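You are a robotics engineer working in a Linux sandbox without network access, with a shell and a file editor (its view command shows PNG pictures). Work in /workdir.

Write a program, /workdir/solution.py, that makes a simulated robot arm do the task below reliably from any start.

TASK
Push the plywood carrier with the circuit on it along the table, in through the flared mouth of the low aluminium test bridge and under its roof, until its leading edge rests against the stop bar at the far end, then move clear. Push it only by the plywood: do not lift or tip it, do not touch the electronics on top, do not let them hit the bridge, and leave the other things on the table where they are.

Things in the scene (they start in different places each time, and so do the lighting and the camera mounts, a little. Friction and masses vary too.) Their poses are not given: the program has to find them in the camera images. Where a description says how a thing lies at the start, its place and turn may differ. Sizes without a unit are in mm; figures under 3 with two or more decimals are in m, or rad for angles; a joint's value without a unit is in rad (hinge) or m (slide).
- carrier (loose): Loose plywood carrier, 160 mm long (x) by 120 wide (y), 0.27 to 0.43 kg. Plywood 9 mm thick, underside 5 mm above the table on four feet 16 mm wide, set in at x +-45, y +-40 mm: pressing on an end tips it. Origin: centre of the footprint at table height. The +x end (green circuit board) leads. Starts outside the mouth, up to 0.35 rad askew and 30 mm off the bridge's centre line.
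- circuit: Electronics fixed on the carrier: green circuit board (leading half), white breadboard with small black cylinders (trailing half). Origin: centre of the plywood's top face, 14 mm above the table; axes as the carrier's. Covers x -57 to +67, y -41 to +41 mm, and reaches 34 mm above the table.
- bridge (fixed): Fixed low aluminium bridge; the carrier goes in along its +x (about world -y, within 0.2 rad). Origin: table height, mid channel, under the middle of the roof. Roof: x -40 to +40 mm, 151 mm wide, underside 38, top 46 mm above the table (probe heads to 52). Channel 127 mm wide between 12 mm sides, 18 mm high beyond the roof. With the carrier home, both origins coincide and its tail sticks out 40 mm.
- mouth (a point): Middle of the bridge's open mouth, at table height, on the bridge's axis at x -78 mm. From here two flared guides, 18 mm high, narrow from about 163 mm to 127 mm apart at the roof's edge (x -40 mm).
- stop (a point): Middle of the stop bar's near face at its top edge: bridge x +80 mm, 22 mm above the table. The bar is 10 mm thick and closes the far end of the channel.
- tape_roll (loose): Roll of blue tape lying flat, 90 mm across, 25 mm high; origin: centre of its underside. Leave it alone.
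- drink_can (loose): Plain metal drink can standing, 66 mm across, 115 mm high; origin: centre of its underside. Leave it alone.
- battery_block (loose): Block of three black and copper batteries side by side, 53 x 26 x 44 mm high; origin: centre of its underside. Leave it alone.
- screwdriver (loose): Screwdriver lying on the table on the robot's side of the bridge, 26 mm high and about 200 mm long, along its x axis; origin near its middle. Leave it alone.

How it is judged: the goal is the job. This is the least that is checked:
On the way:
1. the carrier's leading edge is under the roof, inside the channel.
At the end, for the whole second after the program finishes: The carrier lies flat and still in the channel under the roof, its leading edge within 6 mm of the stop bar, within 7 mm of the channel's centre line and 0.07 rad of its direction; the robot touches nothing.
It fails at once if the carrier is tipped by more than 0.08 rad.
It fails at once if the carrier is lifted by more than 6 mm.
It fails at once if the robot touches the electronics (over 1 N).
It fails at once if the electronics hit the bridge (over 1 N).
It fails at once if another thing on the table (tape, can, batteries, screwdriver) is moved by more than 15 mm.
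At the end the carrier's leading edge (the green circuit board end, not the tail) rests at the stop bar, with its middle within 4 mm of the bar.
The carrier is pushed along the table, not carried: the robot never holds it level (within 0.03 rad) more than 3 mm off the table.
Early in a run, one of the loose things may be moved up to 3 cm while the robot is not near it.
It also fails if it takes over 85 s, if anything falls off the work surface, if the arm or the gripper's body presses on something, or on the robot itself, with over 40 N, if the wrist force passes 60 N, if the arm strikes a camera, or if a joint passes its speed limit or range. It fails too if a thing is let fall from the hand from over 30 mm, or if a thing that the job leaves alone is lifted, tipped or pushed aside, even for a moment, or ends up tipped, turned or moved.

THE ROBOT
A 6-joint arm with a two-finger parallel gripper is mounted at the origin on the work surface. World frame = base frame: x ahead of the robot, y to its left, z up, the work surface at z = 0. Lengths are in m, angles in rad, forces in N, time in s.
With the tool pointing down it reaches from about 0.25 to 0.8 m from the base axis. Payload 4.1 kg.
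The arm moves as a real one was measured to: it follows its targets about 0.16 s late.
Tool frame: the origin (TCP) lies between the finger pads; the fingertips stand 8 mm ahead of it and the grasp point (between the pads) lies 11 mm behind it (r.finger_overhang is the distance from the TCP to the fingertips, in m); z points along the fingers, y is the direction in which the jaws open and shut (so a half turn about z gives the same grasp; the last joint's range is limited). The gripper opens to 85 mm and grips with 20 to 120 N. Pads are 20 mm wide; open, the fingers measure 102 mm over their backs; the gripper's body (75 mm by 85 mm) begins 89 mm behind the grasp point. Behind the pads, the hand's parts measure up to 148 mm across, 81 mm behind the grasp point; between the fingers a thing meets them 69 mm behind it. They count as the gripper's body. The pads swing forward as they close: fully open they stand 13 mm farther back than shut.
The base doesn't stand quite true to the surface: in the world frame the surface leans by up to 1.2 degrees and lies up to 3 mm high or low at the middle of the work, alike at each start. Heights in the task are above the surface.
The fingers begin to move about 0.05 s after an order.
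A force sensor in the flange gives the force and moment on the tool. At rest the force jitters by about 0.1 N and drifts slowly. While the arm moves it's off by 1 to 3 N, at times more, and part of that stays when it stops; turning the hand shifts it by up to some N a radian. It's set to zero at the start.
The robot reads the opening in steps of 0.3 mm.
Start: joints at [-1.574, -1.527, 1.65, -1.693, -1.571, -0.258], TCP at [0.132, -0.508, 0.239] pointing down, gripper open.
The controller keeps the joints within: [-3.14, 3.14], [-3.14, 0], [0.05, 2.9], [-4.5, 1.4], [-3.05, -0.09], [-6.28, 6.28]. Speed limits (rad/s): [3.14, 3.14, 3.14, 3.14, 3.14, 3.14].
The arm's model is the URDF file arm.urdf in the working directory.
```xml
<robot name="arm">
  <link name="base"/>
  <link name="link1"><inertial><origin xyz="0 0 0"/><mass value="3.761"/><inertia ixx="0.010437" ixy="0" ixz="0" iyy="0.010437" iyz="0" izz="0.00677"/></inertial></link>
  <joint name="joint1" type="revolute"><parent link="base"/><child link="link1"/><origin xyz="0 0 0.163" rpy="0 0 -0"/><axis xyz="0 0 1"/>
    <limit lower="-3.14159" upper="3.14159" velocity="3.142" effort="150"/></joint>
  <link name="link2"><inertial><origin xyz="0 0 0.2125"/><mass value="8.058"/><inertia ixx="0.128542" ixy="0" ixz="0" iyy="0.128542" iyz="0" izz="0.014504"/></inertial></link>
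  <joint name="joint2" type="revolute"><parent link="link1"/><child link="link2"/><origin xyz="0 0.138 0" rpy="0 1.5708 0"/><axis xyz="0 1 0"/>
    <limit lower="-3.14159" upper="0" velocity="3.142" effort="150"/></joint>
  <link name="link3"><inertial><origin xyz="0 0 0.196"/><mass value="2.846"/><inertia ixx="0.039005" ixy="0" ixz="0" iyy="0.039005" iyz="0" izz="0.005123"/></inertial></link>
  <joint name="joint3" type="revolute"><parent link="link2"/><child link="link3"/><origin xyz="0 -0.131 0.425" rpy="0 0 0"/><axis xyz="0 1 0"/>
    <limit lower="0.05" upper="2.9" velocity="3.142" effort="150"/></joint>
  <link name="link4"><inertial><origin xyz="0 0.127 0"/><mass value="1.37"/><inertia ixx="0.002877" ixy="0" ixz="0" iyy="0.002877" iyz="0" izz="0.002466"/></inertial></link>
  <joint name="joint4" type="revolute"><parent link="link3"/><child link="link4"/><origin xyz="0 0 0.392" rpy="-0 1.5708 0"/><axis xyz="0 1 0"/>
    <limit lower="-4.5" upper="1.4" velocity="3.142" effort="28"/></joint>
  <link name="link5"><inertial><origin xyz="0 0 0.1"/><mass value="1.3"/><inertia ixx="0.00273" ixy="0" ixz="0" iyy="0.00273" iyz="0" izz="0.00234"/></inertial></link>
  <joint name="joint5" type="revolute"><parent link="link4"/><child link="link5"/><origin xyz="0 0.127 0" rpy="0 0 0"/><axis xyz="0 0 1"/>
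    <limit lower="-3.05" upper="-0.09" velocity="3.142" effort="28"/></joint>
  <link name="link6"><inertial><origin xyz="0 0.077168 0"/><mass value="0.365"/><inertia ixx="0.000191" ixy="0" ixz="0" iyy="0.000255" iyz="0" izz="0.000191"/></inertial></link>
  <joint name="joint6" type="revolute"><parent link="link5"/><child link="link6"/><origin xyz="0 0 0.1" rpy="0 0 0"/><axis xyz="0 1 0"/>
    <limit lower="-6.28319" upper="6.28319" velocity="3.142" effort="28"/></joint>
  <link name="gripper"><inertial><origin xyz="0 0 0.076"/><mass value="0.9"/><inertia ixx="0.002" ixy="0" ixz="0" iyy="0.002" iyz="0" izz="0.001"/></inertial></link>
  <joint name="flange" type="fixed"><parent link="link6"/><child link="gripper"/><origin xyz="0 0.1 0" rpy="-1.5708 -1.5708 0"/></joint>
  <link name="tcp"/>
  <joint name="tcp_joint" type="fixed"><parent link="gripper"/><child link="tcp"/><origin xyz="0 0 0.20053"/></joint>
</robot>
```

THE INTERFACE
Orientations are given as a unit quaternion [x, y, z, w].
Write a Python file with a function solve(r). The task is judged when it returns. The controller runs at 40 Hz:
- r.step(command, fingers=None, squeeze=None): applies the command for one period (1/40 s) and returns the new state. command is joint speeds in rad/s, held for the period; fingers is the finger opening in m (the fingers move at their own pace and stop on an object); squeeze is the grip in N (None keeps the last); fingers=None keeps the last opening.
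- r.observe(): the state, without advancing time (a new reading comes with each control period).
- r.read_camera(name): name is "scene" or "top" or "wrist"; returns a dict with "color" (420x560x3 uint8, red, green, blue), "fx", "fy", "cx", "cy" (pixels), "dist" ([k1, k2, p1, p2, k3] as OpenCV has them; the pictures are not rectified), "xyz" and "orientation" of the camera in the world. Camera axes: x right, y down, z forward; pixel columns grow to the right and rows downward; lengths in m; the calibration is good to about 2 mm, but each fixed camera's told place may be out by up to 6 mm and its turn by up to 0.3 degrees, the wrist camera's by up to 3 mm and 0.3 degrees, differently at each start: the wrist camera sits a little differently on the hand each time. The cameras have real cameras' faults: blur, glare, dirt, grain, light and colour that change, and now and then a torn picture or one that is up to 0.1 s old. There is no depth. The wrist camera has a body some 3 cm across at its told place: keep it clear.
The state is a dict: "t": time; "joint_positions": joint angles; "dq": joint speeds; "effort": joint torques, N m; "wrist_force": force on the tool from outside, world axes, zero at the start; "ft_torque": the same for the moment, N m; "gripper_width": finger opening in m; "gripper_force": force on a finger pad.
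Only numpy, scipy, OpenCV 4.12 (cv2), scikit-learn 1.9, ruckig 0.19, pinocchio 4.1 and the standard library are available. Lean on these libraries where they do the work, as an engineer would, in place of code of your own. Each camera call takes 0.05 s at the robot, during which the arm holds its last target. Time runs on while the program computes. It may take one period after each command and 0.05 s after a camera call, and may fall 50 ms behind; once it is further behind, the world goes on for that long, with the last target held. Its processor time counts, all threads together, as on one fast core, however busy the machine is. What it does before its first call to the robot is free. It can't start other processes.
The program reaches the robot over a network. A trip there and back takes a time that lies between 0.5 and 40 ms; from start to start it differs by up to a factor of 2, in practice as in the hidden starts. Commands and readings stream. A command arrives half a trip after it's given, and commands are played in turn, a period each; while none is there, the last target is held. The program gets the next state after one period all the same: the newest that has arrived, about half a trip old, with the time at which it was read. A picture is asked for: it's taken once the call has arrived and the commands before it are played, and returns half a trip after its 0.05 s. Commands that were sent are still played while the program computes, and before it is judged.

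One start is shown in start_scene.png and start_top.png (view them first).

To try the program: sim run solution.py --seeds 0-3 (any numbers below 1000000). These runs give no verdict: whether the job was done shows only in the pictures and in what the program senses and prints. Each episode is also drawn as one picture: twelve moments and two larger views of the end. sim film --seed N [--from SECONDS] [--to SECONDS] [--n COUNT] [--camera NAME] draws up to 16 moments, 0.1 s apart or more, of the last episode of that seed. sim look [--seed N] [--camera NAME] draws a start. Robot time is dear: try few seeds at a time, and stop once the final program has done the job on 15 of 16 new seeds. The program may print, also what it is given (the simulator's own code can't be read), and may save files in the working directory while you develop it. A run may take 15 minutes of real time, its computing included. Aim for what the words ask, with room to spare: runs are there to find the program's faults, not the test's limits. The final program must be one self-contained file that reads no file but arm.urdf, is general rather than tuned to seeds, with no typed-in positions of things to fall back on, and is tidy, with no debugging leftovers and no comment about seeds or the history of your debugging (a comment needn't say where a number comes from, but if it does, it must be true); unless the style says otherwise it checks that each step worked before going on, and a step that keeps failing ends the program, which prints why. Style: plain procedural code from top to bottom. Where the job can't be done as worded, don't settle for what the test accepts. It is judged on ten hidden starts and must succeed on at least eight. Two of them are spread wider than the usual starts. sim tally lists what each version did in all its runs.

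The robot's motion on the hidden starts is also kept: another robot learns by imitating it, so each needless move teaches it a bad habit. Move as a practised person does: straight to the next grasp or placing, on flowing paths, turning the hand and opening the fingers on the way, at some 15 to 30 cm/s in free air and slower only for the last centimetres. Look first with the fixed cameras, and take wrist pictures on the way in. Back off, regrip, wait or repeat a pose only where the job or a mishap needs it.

View /workdir/start_scene.png

View /workdir/start_top.png

```bash
cd /workdir; ls -la; sim --help; nproc; python -V
```

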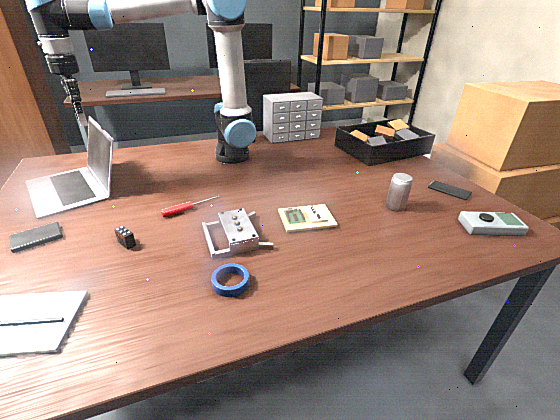

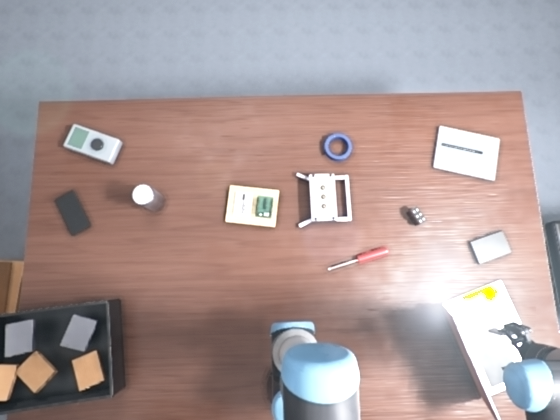

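```text
total 720
drwxr-xr-x  3 agent agent   4096 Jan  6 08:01 .
drwxr-xr-x 23 root  root    4096 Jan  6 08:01 ..
-rw-r--r--  1 agent agent   2854 Jan  1  1970 arm.urdf
drwxr-xr-x  2 agent agent   4096 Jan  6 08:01 pics
-rw-r--r--  1 agent agent 470937 Jan  1  1970 start_scene.png
-rw-r--r--  1 agent agent 247227 Jan  1  1970 start_top.png
usage: sim [-h] {run,look,film,tally} ...

positional arguments:
  {run,look,film,tally}

options:
  -h, --help            show this help message and exit
4
Python 3.13.15
```

```bash
cd /workdir; sim run -h; sim look -h; sim film -h; ls pics; cat arm.urdf | head -5; python -c "import matplotlib" ; python -c "import PIL"; pip list 2>/dev/null
```

```bash
cd /workdir; python -c "
import cv2
a=cv2.imread('start_top.png')[130:280,200:400]
b=cv2.imread('start_scene.png')[170:320,170:370]
import numpy as np
cv2.imwrite('/tmp/z.png',np.vstack([cv2.resize(x,None,fx=5,fy=5,interpolation=cv2.INTER_CUBIC) for x in (a,b)]))"
```

View /tmp/z.png

```text
usage: sim run [-h] [--seeds SEEDS] [--film] program

positional arguments:
  program

options:
  -h, --help     show this help message and exit
  --seeds SEEDS
  --film
usage: sim look [-h] [--seed SEED] [--camera CAMERA]

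options:
  -h, --help       show this help message and exit
  --seed SEED
  --camera CAMERA
usage: sim film [-h] [--seed SEED] [--from START] [--to STOP] [--n N]
                [--camera CAMERA]

options:
  -h, --help       show this help message and exit
  --seed SEED
  --from START
  --to STOP
  --n N
  --camera CAMERA
<robot name="arm">
  <link name="base"/>
  <link name="link1"><inertial><origin xyz="0 0 0"/><mass value="3.761"/><inertia ixx="0.010437" ixy="0" ixz="0" iyy="0.010437" iyz="0" izz="0.00677"/></inertial></link>
  <joint name="joint1" type="revolute"><parent link="base"/><child link="link1"/><origin xyz="0 0 0.163" rpy="0 0 -0"/><axis xyz="0 0 1"/>
    <limit lower="-3.14159" upper="3.14159" velocity="3.142" effort="150"/></joint>
Traceback (most recent call last):
  File "<string>", line 1, in <module>
    import matplotlib
ModuleNotFoundError: No module named 'matplotlib'
```

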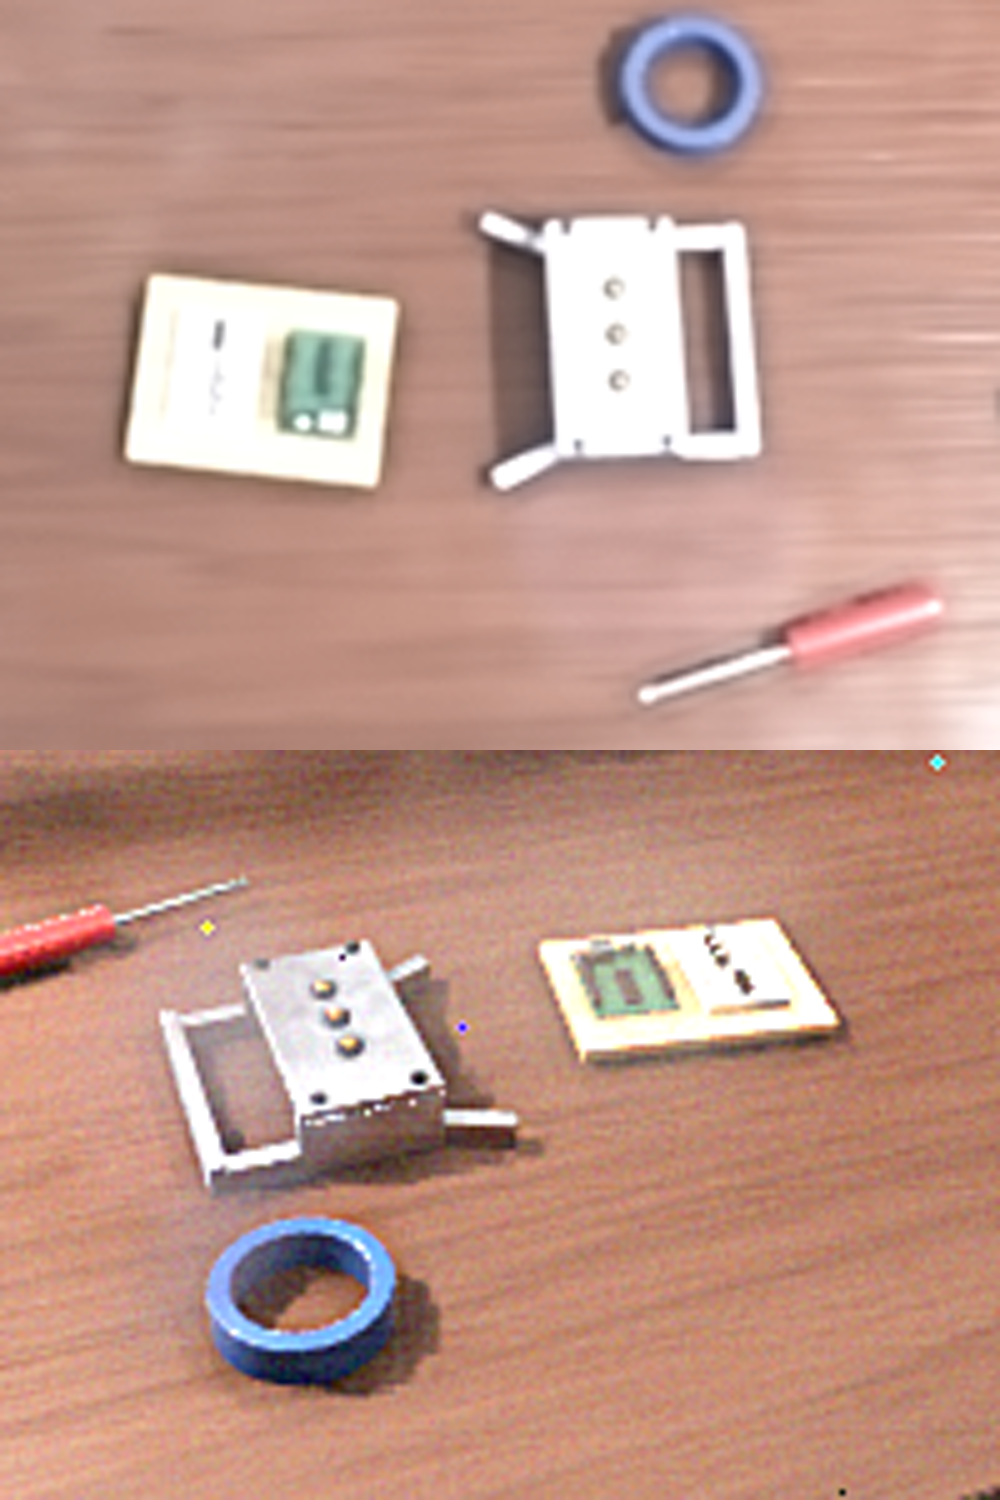

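```bash
cd /workdir; for s in 1 2; do sim look --seed $s --camera top; done; sim look --seed 1 --camera wrist;  ls pics
```

```text
picture: /workdir/pics/look_1.png
picture: /workdir/pics/look_2.png
picture: /workdir/pics/look_3.png
look_1.png
look_2.png
look_3.png
```

```bash
cd /workdir; time (for s in $(seq 3 14); do sim look --seed $s --camera top; done); python -c "
import cv2,numpy as np
ims=[cv2.imread(f'pics/look_{i}.png') for i in [1,2,3]+list(range(4,16))]
print([i.shape for i in ims])
ims=ims[:12]
cv2.imwrite('/tmp/z.png',np.vstack([np.hstack(ims[i:i+3]) for i in range(0,12,3)]))"
```

View /tmp/z.png

```text
picture: /workdir/pics/look_4.png
picture: /workdir/pics/look_5.png
picture: /workdir/pics/look_6.png
picture: /workdir/pics/look_7.png
picture: /workdir/pics/look_8.png
picture: /workdir/pics/look_9.png
picture: /workdir/pics/look_10.png
picture: /workdir/pics/look_11.png
picture: /workdir/pics/look_12.png
picture: /workdir/pics/look_13.png
picture: /workdir/pics/look_14.png
picture: /workdir/pics/look_15.png
[(420, 560, 3), (420, 560, 3), (420, 560, 3), (420, 560, 3), (420, 560, 3), (420, 560, 3), (420, 560, 3), (420, 560, 3), (420, 560, 3), (420, 560, 3), (420, 560, 3), (420, 560, 3), (420, 560, 3), (420, 560, 3), (420, 560, 3)]

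real	1m2.737s
user	0m0.643s
sys	0m0.220s
```

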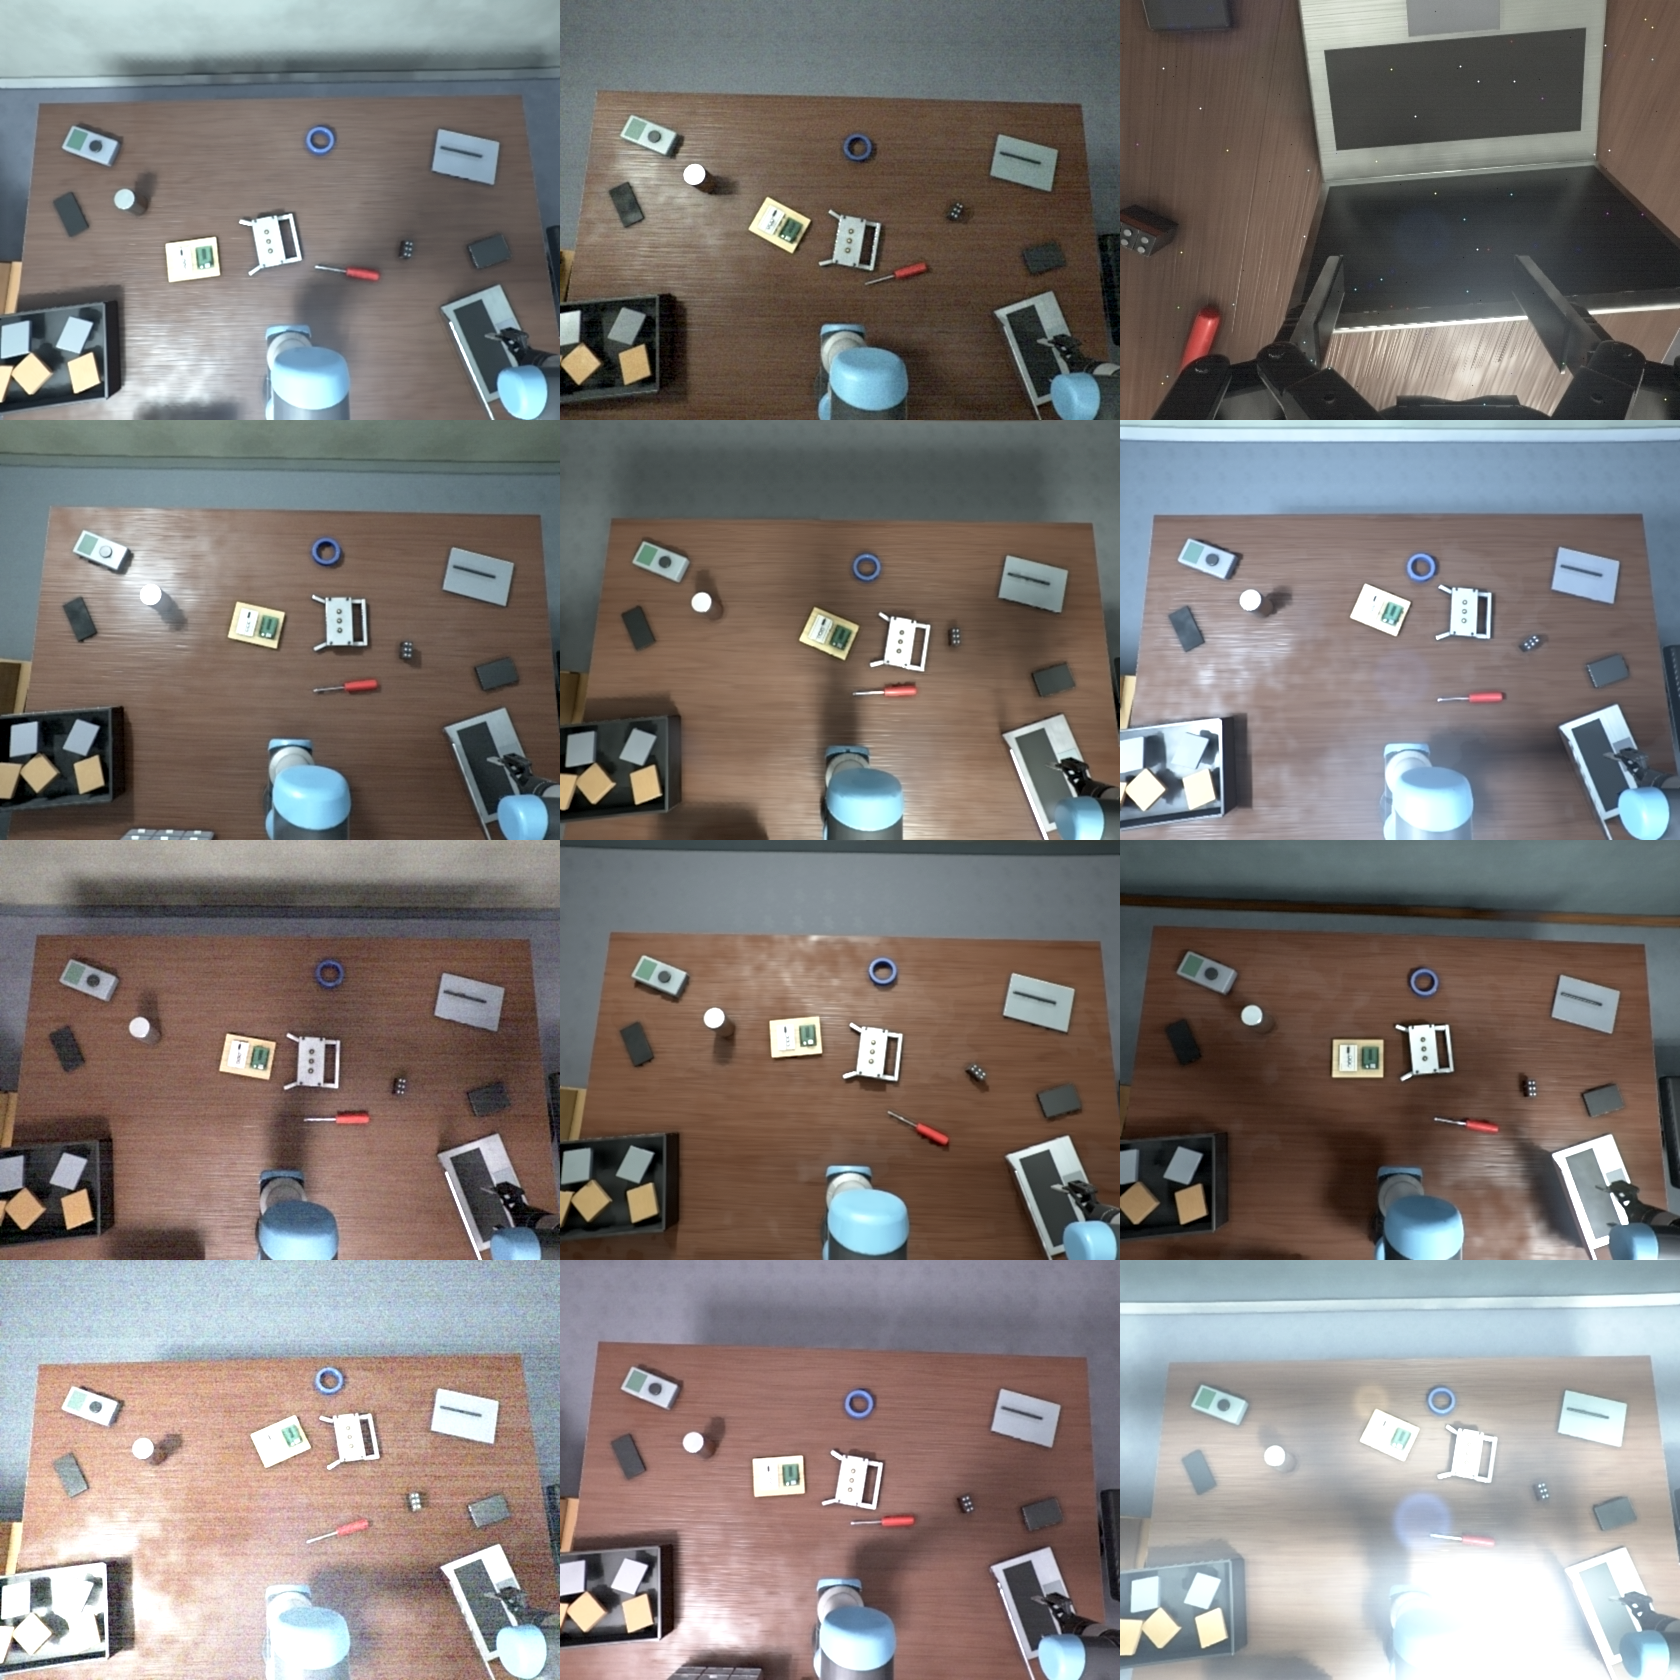

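```bash
mkdir -p /workdir/dev/data; cd /workdir; cat > dev/snap.py <<'E'
import pickle, time, numpy as np
def solve(r):
    d={'s':r.observe()}
    for n in ('top','scene','wrist'):
        d[n]=r.read_camera(n)
        print(n,{k:np.round(v,4) for k,v in d[n].items() if k!='color'})
    print(r.observe(), r.finger_overhang, [a for a in dir(r) if a[0]!='_'])
    pickle.dump(d,open(f'dev/data/snap_{time.time_ns()}.pkl','wb'))
E
time sim run dev/snap.py --seeds 0-1; ls dev/data pics
```

```text
seed 0: ran (1.46 s)
  peaks (forces smoothed over 0.04 s; joint_speed as a share of its limit): {'wrist_N': 0.02, 'joint_speed': 0.0}
  printed:
    top {'fx': np.float64(370.37), 'fy': np.float64(370.37), 'cx': np.float64(279.5), 'cy': np.float64(209.5), 'dist': array([-0.05,  0.06,  0.  ,  0.  ,  0.  ]), 'xyz': array([0.3339, 0.0267, 1.1677]), 'orientation': array([-0.7021,  0.7062, -0.0708,  0.0584])}
    scene {'fx': np.float64(321.72), 'fy': np.float64(321.72), 'cx': np.float64(279.5), 'cy': np.float64(209.5), 'dist': array([0., 0., 0., 0., 0.]), 'xyz': array([ 1.2924, -0.2817,  0.615 ]), 'orientation': array([ 0.7356,  0.4958, -0.2605, -0.381 ])}
    wrist {'fx': np.float64(378.1517), 'fy': np.float64(380.0183), 'cx': np.float64(279.5), 'cy': np.float64(209.5), 'dist': array([-0.048,  0.06 ,  0.   ,  0.   ,  0.   ]), 'xyz': array([ 0.1699, -0.5816,  0.4202]), 'orientation': array([-0.1257,  0.9829,  0.1337, -0.0161])}
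    {'t': 0.1583, 'joint_positions': array([-1.5741  , -1.527132,  1.64958 , -1.693212, -1.570788, -0.258084]), 'dq': array([-0.00043175, -0.00107478, -0.00075036, -0.00134595,  0.00094124,
           -0.00062195]), 'effort': array([-1.42139324e-02, -2.54401132e+01, -2.28990111e+01, -2.49317385e+00,
           -1.52283211e-02, -1.99868560e-03]), 'wrist_force': array([-0.14886493,  0.10039732, -0.17013695]), 'ft_torque': array([-0.01007223,  0.00017255, -0.01135913]), 'gripper_force': 0.0, 'gripper_width': 0.085362} 0.008 ['MotionError', 'finger_overhang', 'observe', 'read_camera', 'step']
seed 1: ran (1.46 s)
  peaks (forces smoothed over 0.04 s; joint_speed as a share of its limit): {'wrist_N': 0.02, 'joint_speed': 0.0}
  printed:
    top {'fx': np.float64(370.37), 'fy': np.float64(370.37), 'cx': np.float64(279.5), 'cy': np.float64(209.5), 'dist': array([-0.05,  0.06,  0.  ,  0.  ,  0.  ]), 'xyz': array([0.3161, 0.0376, 1.1884]), 'orientation': array([-0.6972,  0.7105, -0.072 ,  0.0632])}
    scene {'fx': np.float64(321.72), 'fy': np.float64(321.72), 'cx': np.float64(279.5), 'cy': np.float64(209.5), 'dist': array([0., 0., 0., 0., 0.]), 'xyz': array([ 1.2956, -0.3037,  0.5769]), 'orientation': array([ 0.7357,  0.4814, -0.2614, -0.3984])}
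    wrist {'fx': np.float64(378.1517), 'fy': np.float64(380.0183), 'cx': np.float64(279.5), 'cy': np.float64(209.5), 'dist': array([-0.048,  0.06 ,  0.   ,  0.   ,  0.   ]), 'xyz': array([ 0.1699, -0.5816,  0.4202]), 'orientation': array([-0.1257,  0.9829,  0.1337, -0.0161])}
    {'t': 0.1583, 'joint_positions': array([-1.5741  , -1.527108,  1.649616, -1.6932  , -1.570824, -0.258144]), 'dq': array([-0.00044179, -0.00101885, -0.00031999, -0.00175812,  0.00025321,
            0.00041621]), 'effort': array([-2.31381238e-02, -2.54391903e+01, -2.29046296e+01, -2.48774665e+00,
           -1.45522222e-02, -3.57585010e-03]), 'wrist_force': array([ 0.01487228,  0.16756079, -0.07616396]), 'ft_torque': array([-0.01233619,  0.00784857, -0.00848921]), 'gripper_force': 0.0, 'gripper_width': 0.085362} 0.008 ['MotionError', 'finger_overhang', 'observe', 'read_camera', 'step']
2 run
dev/data:
snap_1799222692765406593.pkl
snap_1799222694804386411.pkl

pics:
look_1.png
look_10.png
look_11.png
look_12.png
look_13.png
look_14.png
look_15.png
look_2.png
look_3.png
look_4.png
look_5.png
look_6.png
look_7.png
look_8.png
look_9.png

real	0m9.565s
user	0m0.055s
sys	0m0.025s
```

```bash
cd /workdir; cat > dev/t1.py <<'E'
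import pickle,glob,numpy as np,pinocchio as pin,cv2
from scipy.spatial.transform import Rotation as R
np.set_printoptions(precision=4,suppress=True)
m=pin.buildModelFromUrdf('arm.urdf');dat=m.createData();f=m.getFrameId('tcp')
ims=[]
for p in sorted(glob.glob('dev/data/snap*')):
    d=pickle.load(open(p,'rb'))
    pin.framesForwardKinematics(m,dat,d['s']['joint_positions']);T=dat.oMf[f]
    print(T)
    w=d['wrist']
    print(T.rotation.T@(w['xyz']-T.translation)); print(T.rotation.T@R.from_quat(w['orientation']).as_matrix())
    ims.append(np.hstack([d[n]['color'][...,::-1] for n in ('top','scene','wrist')]))
    c=d['top'];K=np.array([[c['fx'],0,c['cx']],[0,c['fy'],c['cy']],[0,0,1]])
    for uv in [(39,101),(521,92),(253,205),(323,197),(145,195),(338,146)]:
        n=cv2.undistortPoints(np.array([[uv]],float),K,np.array(c['dist']))[0,0]
        v=R.from_quat(c['orientation']).apply([*n,1]);print(uv,c['xyz']-v*c['xyz'][2]/v[2])
cv2.imwrite('/tmp/z.png',np.vstack(ims))
E
python dev/t1.py
```

View /tmp/z.png

```text
  R =
    0.252036    -0.967718  5.10141e-06
   -0.967718    -0.252036  9.87194e-05
-9.42467e-05 -2.98176e-05           -1
  p =  0.132324 -0.508045  0.239145

[ 0.0807 -0.0179 -0.181 ]
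[[-0.0006 -0.9638 -0.2667]
 [ 1.     -0.0001 -0.002 ]
 [ 0.0019 -0.2667  0.9638]]
(39, 101) [0.9456 0.8487 0.    ]
(521, 92) [ 0.9556 -0.8442  0.    ]
(253, 205) [0.5631 0.1069 0.    ]
(323, 197) [ 0.5859 -0.1238  0.    ]
(145, 195) [0.6032 0.4632 0.    ]
(338, 146) [ 0.7626 -0.1826  0.    ]
  R =
    0.252094    -0.967703 -6.69642e-06
   -0.967703    -0.252094  0.000158759
-0.000155319  -3.3542e-05           -1
  p =  0.132308 -0.508019   0.23913

[ 0.0807 -0.0179 -0.1811]
[[-0.0006 -0.9638 -0.2667]
 [ 1.     -0.0001 -0.002 ]
 [ 0.0019 -0.2667  0.9638]]
(39, 101) [0.9271 0.8171 0.    ]
(521, 92) [ 0.9626 -0.8391  0.    ]
(253, 205) [0.565  0.0904 0.    ]
(323, 197) [ 0.5905 -0.1356  0.    ]
(145, 195) [ 0.5994  0.4394 -0.    ]
(338, 146) [ 0.7642 -0.191   0.    ]
```

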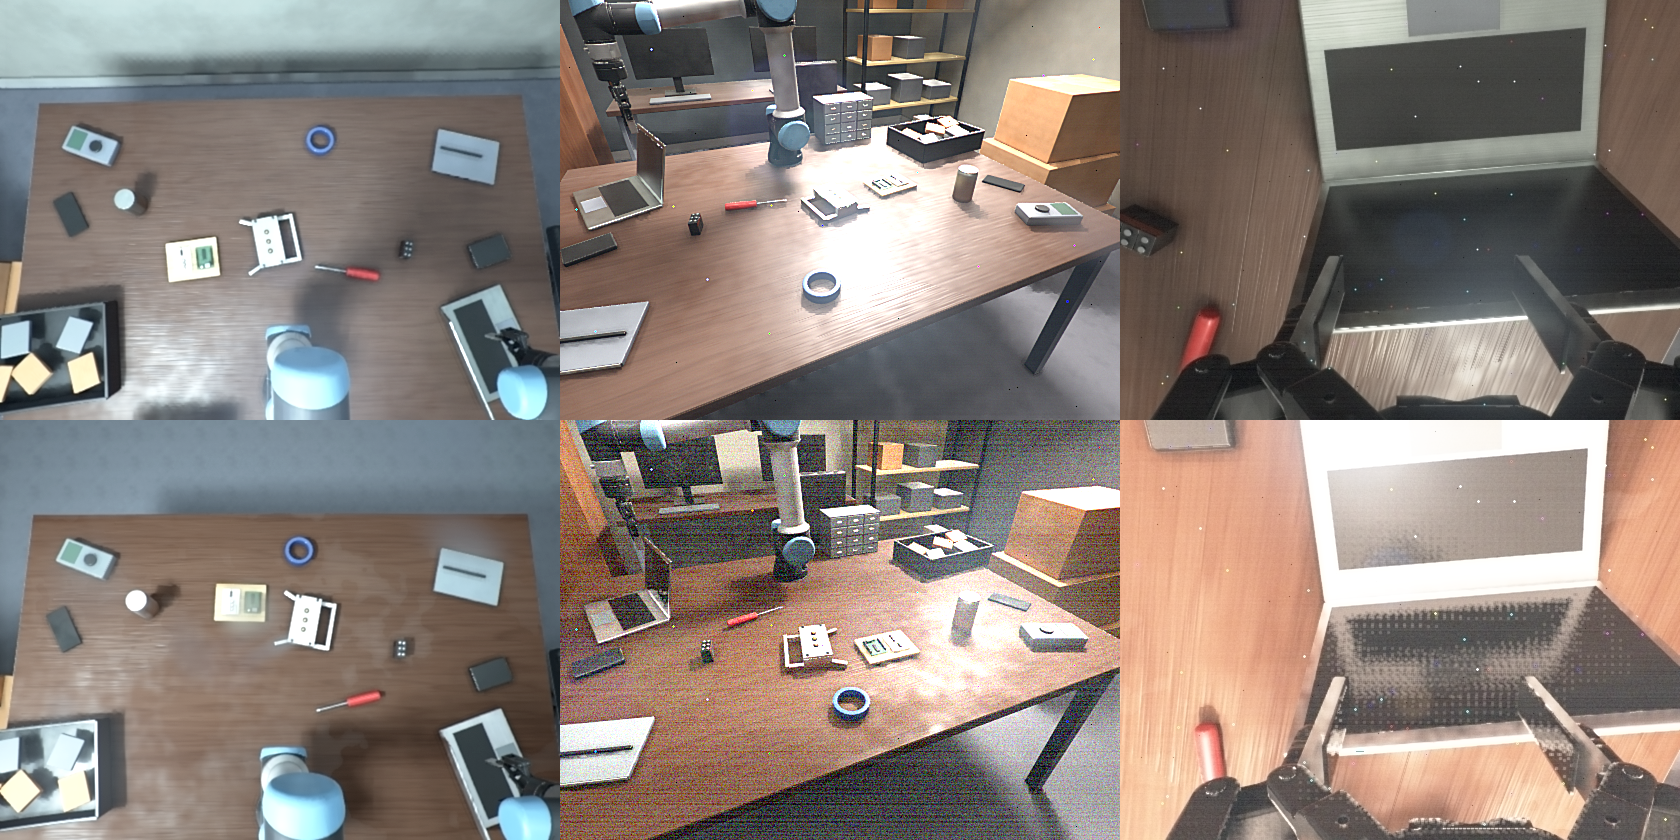

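```bash
cd /workdir; cat > dev/explore.py <<'E'
import pickle, time, numpy as np, pinocchio as pin, cv2
from scipy.spatial.transform import Rotation as R
m=pin.buildModelFromUrdf('arm.urdf');dat=m.createData();F=m.getFrameId('tcp')
def fk(q):
    pin.framesForwardKinematics(m,dat,q);return dat.oMf[F].copy()
def rot(yaw):
    c,s=np.cos(yaw),np.sin(yaw);return np.array([[c,s,0],[s,-c,0],[0,0,-1.]])
def ik(q,p,yaw):
    for _ in range(3):
        T=fk(q);e=np.r_[p-T.translation,pin.log3(rot(yaw)@T.rotation.T)]
        q=q+np.linalg.solve(pin.computeFrameJacobian(m,dat,q,F,pin.LOCAL_WORLD_ALIGNED),e)
    return q
def solve(r):
    S={'q':r.observe()['joint_positions'].copy()};log=[];pics=[]
    T=fk(S['q']);S['p']=np.r_[T.translation,np.arctan2(T.rotation[1,0],T.rotation[0,0])]
    def step(p,f=None):
        q=ik(S['q'],p[:3],p[3]);s=r.step((q-S['q'])*40,fingers=f);S['q']=q;S['p']=p.copy()
        log.append(np.r_[s['t'],p,fk(s['joint_positions']).translation,s['wrist_force'],s['gripper_width']]);return s
    def move(p,v=.25,f=None):
        p=np.array(p,float);a=S['p'].copy();n=int(max(.5,1.6*np.linalg.norm((p-a)*[1,1,1,.2])/v)*40)
        for i in range(1,n+1):
            u=i/n;step(a+(p-a)*(3*u*u-2*u**3),f)
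    def wait(n,f=None):
        for _ in range(n):s=step(S['p'],f)
        return s
    def pic(n):
        c=r.read_camera(n);c['name']=n;c['s']=r.observe();pics.append(c)
    def probe(x,y,f=None):
        move([x,y,.05,-np.pi/2],f=f);move([x,y,.017,-np.pi/2],f=f);wait(12)
        f0=np.mean([wait(1)['wrist_force'] for _ in range(5)],0)
        while S['p'][2]>-.022:
            s=step(S['p']-[0,0,.008/40,0])
            if s['wrist_force'][2]-f0[2]>3:break
        print('probe',fk(s['joint_positions']).translation,S['p'][2],s['wrist_force']-f0,s['gripper_width'])
        move([x,y,.05,-np.pi/2])
    pic('top');pic('scene')
    c=pics[0];K=np.array([[c['fx'],0,c['cx']],[0,c['fy'],c['cy']],[0,0,1]])
    def at(uv,z):
        n=cv2.undistortPoints(np.array([[uv]],float),K,np.array(c['dist']))[0,0]
        v=R.from_quat(c['orientation']).apply([*n,1]);return (c['xyz']-v*(c['xyz'][2]-z)/v[2])[:2]
    car=at((240,183),.014);br=at((311,201),.046);print(car,br)
    Y=-np.pi/2
    move([.2,-.45,.30,S['p'][3]])
    for p in ([br[0],br[1]+.07,.22,Y],[br[0],br[1]+.08,.10,Y],[br[0],br[1]+.14,.18,Y],[car[0],car[1]+.05,.14,Y],[car[0],car[1]+.07,.07,Y],[car[0],car[1]+.115,.02,Y]):
        move(p);wait(12);pic('wrist')
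    pic('top');pic('scene')
    move([car[0],car[1]+.115,.06,Y])
    probe(.72,.27);probe(.42,.27);probe(.42,.27,0.);probe(.40,.0,.085)
    move([.40,0,.1,Y]);move([.72,.04,.1,Y]);probe(.72,.04)
    pickle.dump(dict(pics=pics,log=np.array(log)),open('dev/data/explore.pkl','wb'))
E
sim run dev/explore.py --seeds 0
python -c "
import pickle,cv2,numpy as np
d=pickle.load(open('dev/data/explore.pkl','rb'))
w=[p['color'][...,::-1] for p in d['pics'] if p['name']=='wrist']
cv2.imwrite('/tmp/z.png',np.vstack([np.hstack(w[:3]),np.hstack(w[3:])]))"
```

View /tmp/z.png

```text
seed 0: ran (42.13 s)
  peaks (forces smoothed over 0.04 s; joint_speed as a share of its limit): {'wrist_N': 17.1, 'joint_speed': 0.26}
  printed:
    [0.63436559 0.13177108] [ 0.56783159 -0.09156029]
    probe [ 0.72005428  0.26999374 -0.00855909] -0.009800000000000007 [-1.3404546  -0.08400065  3.10635907] 0.085362
    probe [ 0.42007273  0.27002472 -0.01196274] -0.013200000000000016 [-2.41043264  0.08465088  6.20792002] 0.085362
    probe [0.42006436 0.27002666 0.00084974] -0.00040000000000000647 [-3.10912808 -0.72265293  7.79313788] 0.0
    probe [ 4.00052624e-01  2.40542163e-06 -7.79526957e-03] -0.009000000000000005 [-1.11521071 -0.0312796   4.14391846] 0.085015
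    probe [ 0.72010877  0.04001282 -0.00509262] -0.006400000000000004 [-1.67688331  0.82128482  3.40297039] 0.085015
seed 0 drawn, picture: /workdir/pics/film_3_0.png
1 run
```

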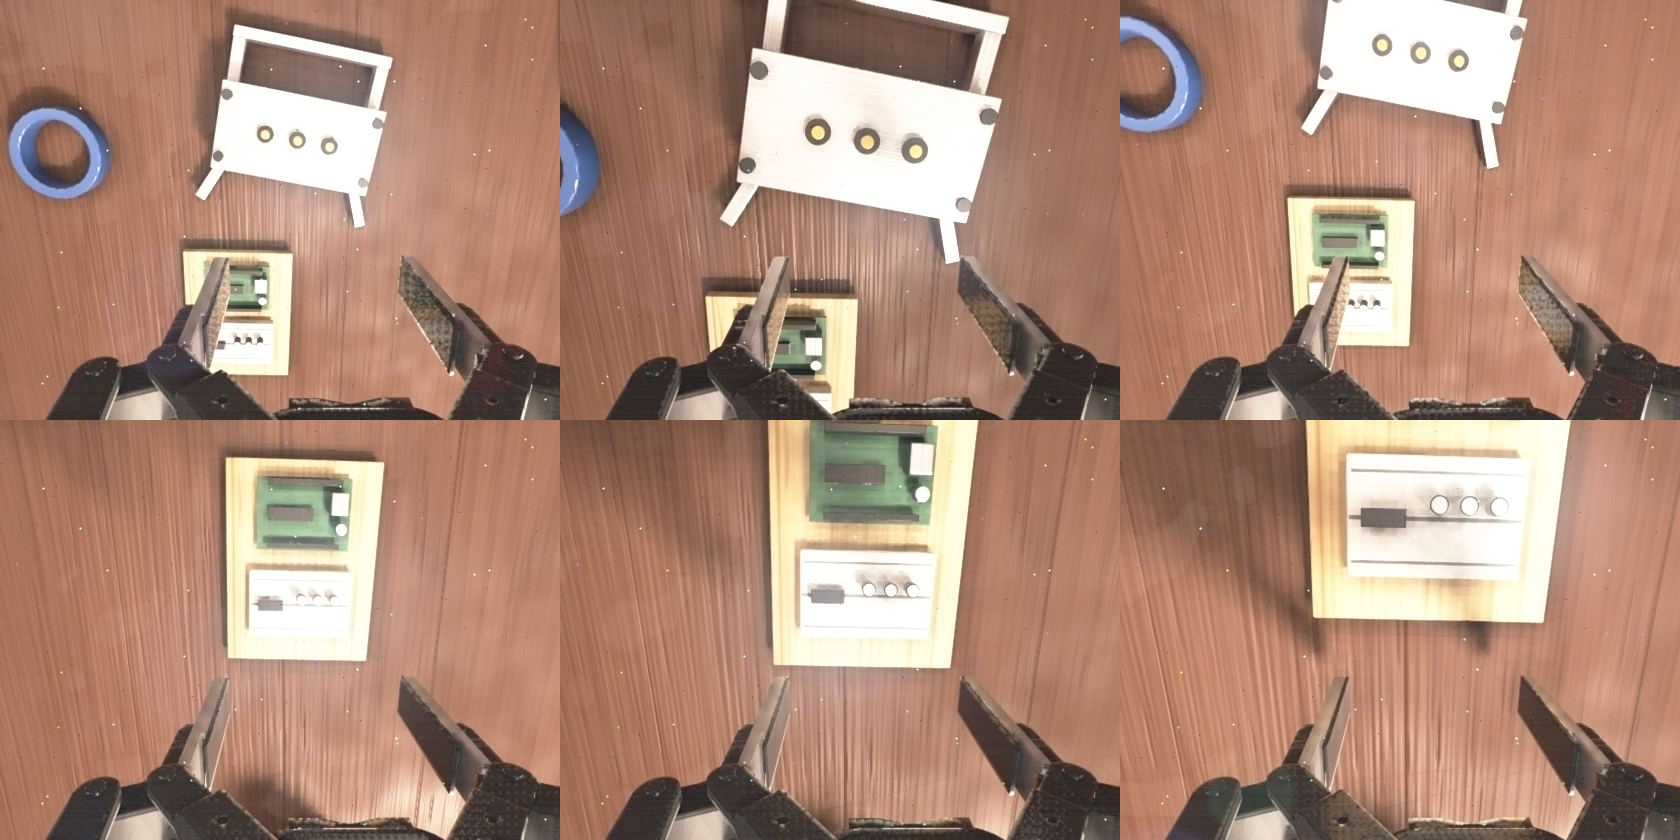

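```bash
cd /workdir; cat > dev/t2.py <<'E'
import pickle,numpy as np,cv2
from scipy.spatial.transform import Rotation as R
np.set_printoptions(precision=2,suppress=True,linewidth=200)
d=pickle.load(open('dev/data/explore.pkl','rb'));L=d['log']
i=np.where((L[:,10]>3)&(L[:,7]<0))[0][0]
for row in L[i-6:i+14]:print(round(row[0],3),row[3]*1e3,row[7]*1e3,row[8:11])
print()
for row in L[:110:3]:print(round(row[0],3),row[1:4]*1e3,row[5:8]*1e3,row[8:11])
P=np.array([[ 0.72005428,0.26999374,-0.00855909],[ 0.42007273,0.27002472,-0.01196274],[.4,0,-7.79526957e-03],[ 0.72010877,0.04001282,-0.00509262]])
A=np.c_[np.ones(4),P[:,:2]];c=np.linalg.lstsq(A,P[:,2])[0];print(c*1e3,(A@c-P[:,2])*1e3)
out=[]
for p,zs in ((d['pics'][2],(.018,.046)),(d['pics'][3],(.018,.046))):
  for z in zs:
    # bridge-aligned plan view at 0.25 mm/px
    u,v=np.meshgrid(np.arange(800),np.arange(800));a=-np.pi/2-.19
    X=(400-v)*.00025;Y=(400-u)*.00025
    W=np.stack([.5678+X*np.cos(a)-Y*np.sin(a),-.0916+X*np.sin(a)+Y*np.cos(a),0*X+z],-1).reshape(-1,3)
    C=R.from_quat(p['orientation']).inv().apply(W-p['xyz']);n=C[:,:2]/C[:,2:];r2=(n**2).sum(1,keepdims=True)
    n=n*(1+p['dist'][0]*r2+p['dist'][1]*r2**2);uv=(n*[p['fx'],p['fy']]+[p['cx'],p['cy']]).reshape(800,800,2).astype('f4')
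    im=cv2.remap(p['color'][...,::-1],uv,None,cv2.INTER_CUBIC).copy()
    for k in range(0,800,80):im[k,::4]=(255,0,0);im[::4,k]=(255,0,0)
    out.append(im)
cv2.imwrite('/tmp/z.png',np.vstack([np.hstack(out[:2]),np.hstack(out[2:])]))
E
python dev/t2.py
```

View /tmp/z.png

```text
15.2 -8.800000000000004 -7.590103460818121 [ 1.05 -0.84  0.48]
15.225 -9.000000000000005 -7.764868252311041 [ 1.18 -0.5   0.66]
15.25 -9.200000000000005 -7.913661611883171 [ 1.37 -0.46  0.5 ]
15.275 -9.400000000000006 -8.189579482852704 [ 1.46 -0.71  0.26]
15.3 -9.600000000000007 -8.435796048187116 [ 1.51 -0.8   0.19]
15.325 -9.800000000000006 -8.559087679078758 [ 0.64 -0.65  2.93]
15.35 -9.366450000000007 -8.649661303484768 [-1.26 -1.36  4.99]
15.375 -8.125600000000007 -8.6874192263261 [-2.43 -1.53  6.55]
15.4 -6.167150000000007 -8.703804393488056 [-2.72 -1.59  6.42]
15.425 -3.5808000000000044 -8.633272253136148 [-0.72 -1.35  3.65]
15.45 -0.45625000000000526 -8.395914581340037 [ 1.65 -0.31 -0.37]
15.475 3.1167999999999925 -7.894381854008758 [ 1.09 -0.76 -1.11]
15.5 7.048649999999993 -6.90233818264846 [ 1.34 -0.88 -1.04]
15.525 11.249600000000003 -5.4569823530290495 [ 1.32 -0.88 -1.86]
15.55 15.629949999999997 -3.3989816152703023 [ 1.26 -1.18 -1.92]
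15.575 20.099999999999998 -0.8200754624351214 [ 1.63 -1.17 -0.93]
15.6 24.57005 2.1254755877025966 [ 1.76 -0.82 -0.92]
15.625 28.95039999999999 5.413792453373034 [ 2.66 -0.   -1.2 ]
15.65 33.151349999999994 9.03953740566421 [ 2.12 -1.16 -1.4 ]
15.675 37.0832 12.94883308377437 [ 2.2  -0.34 -0.7 ]

0.133 [ 132.58 -507.79  239.37] [ 132.3  -508.03  239.14] [-0.17 -0.19  0.13]
0.208 [ 136.33 -504.58  242.74] [ 132.51 -507.85  239.28] [-0.63 -0.22 -0.3 ]
0.283 [ 143.6  -498.34  249.28] [ 134.11 -506.36  240.63] [-0.79 -1.75 -0.91]
0.358 [ 153.29 -490.04  257.99] [ 138.46 -502.69  244.49] [-1.14  0.09 -0.7 ]
0.433 [ 164.27 -480.62  267.87] [ 145.53 -496.71  250.86] [-1.15 -0.78 -0.71]
0.508 [ 175.45 -471.04  277.92] [ 154.81 -488.97  259.18] [-1.17 -0.   -0.73]
0.583 [ 185.69 -462.26  287.14] [ 165.19 -480.23  268.52] [-1.78  0.26 -1.14]
0.658 [ 193.9  -455.23  294.51] [ 175.69 -471.35  278.  ] [-0.57  0.53  0.02]
0.733 [ 198.94 -450.91  299.05] [ 185.19 -463.24  286.64] [ 0.    0.36 -0.38]
0.808 [ 200.05 -449.94  299.99] [ 192.55 -456.83  293.32] [-0.02  0.12  0.33]
0.883 [ 200.81 -449.05  299.82] [ 196.96 -452.94  297.33] [-0.34  0.02  0.21]
0.958 [ 202.46 -447.14  299.47] [ 199.23 -450.77  298.97] [-0.38 -0.12 -0.08]
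1.033 [ 204.94 -444.25  298.93] [ 200.9  -448.95  299.34] [-0.05  0.19  0.2 ]
1.108 [ 208.23 -440.41  298.21] [ 202.86 -446.69  299.19] [-0.31 -0.1  -0.64]
1.183 [ 212.28 -435.69  297.33] [ 205.47 -443.63  298.67] [-0.3  -0.21 -0.17]
1.258 [ 217.07 -430.12  296.29] [ 208.83 -439.78  298.03] [-0.43 -0.45  0.26]
1.333 [ 222.54 -423.75  295.1 ] [ 212.89 -435.07  297.18] [-1.1  -0.12 -0.13]
1.408 [ 228.66 -416.62  293.77] [ 217.72 -429.51  296.17] [-0.28  0.68 -0.52]
1.483 [ 235.4  -408.77  292.3 ] [ 223.21 -423.15  294.99] [-0.57 -0.22 -0.14]
1.558 [ 242.71 -400.26  290.71] [ 229.31 -416.06  293.66] [-1.08  0.05 -0.23]
1.633 [ 250.55 -391.12  289.01] [ 236.07 -408.24  292.22] [-0.09 -0.49  0.45]
1.708 [ 258.9  -381.4   287.19] [ 243.43 -399.73  290.65] [-0.04 -0.18 -0.22]
1.783 [ 267.7  -371.14  285.28] [ 251.26 -390.63  288.93] [-1.42  0.1   0.01]
1.858 [ 276.93 -360.4   283.27] [ 259.63 -380.95  287.1 ] [ 0.2  -0.82 -0.32]
1.933 [ 286.53 -349.21  281.18] [ 268.44 -370.73  285.21] [0.45 0.02 0.24]
2.008 [ 296.49 -337.62  279.02] [ 277.67 -360.04  283.21] [-0.19 -0.44 -0.05]
2.083 [ 306.74 -325.67  276.78] [ 287.27 -348.87  281.12] [-0.3  -0.35 -0.17]
2.158 [ 317.27 -313.41  274.49] [ 297.24 -337.33  278.99] [-0.23  0.05 -0.62]
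2.233 [ 328.03 -300.88  272.16] [ 307.48 -325.43  276.75] [-0.34  0.28 -0.04]
2.308 [ 338.98 -288.13  269.77] [ 318.   -313.22  274.47] [0.49 0.25 0.56]
2.383 [ 350.08 -275.2   267.36] [ 328.77 -300.74  272.12] [-0.27 -0.27 -0.84]
2.458 [ 361.29 -262.13  264.92] [ 339.67 -288.01  269.75] [ 0.25 -0.11 -0.65]
2.533 [ 372.58 -248.98  262.46] [ 350.78 -275.15  267.39] [-1.48 -0.38  0.34]
2.608 [ 383.92 -235.78  260.  ] [ 361.96 -262.1   264.91] [ 0.51 -0.62 -0.41]
2.683 [ 395.25 -222.58  257.54] [ 373.22 -249.03  262.43] [ 0.15 -0.6  -0.88]
2.758 [ 406.54 -209.43  255.08] [ 384.52 -235.86  260.  ] [ 1.37  0.66 -0.97]
2.833 [ 417.76 -196.36  252.64] [ 395.82 -222.68  257.55] [ 0.83  0.27 -0.35]
[-12.2   10.85 -15.75] [-0.08  0.07 -0.06  0.08]
```

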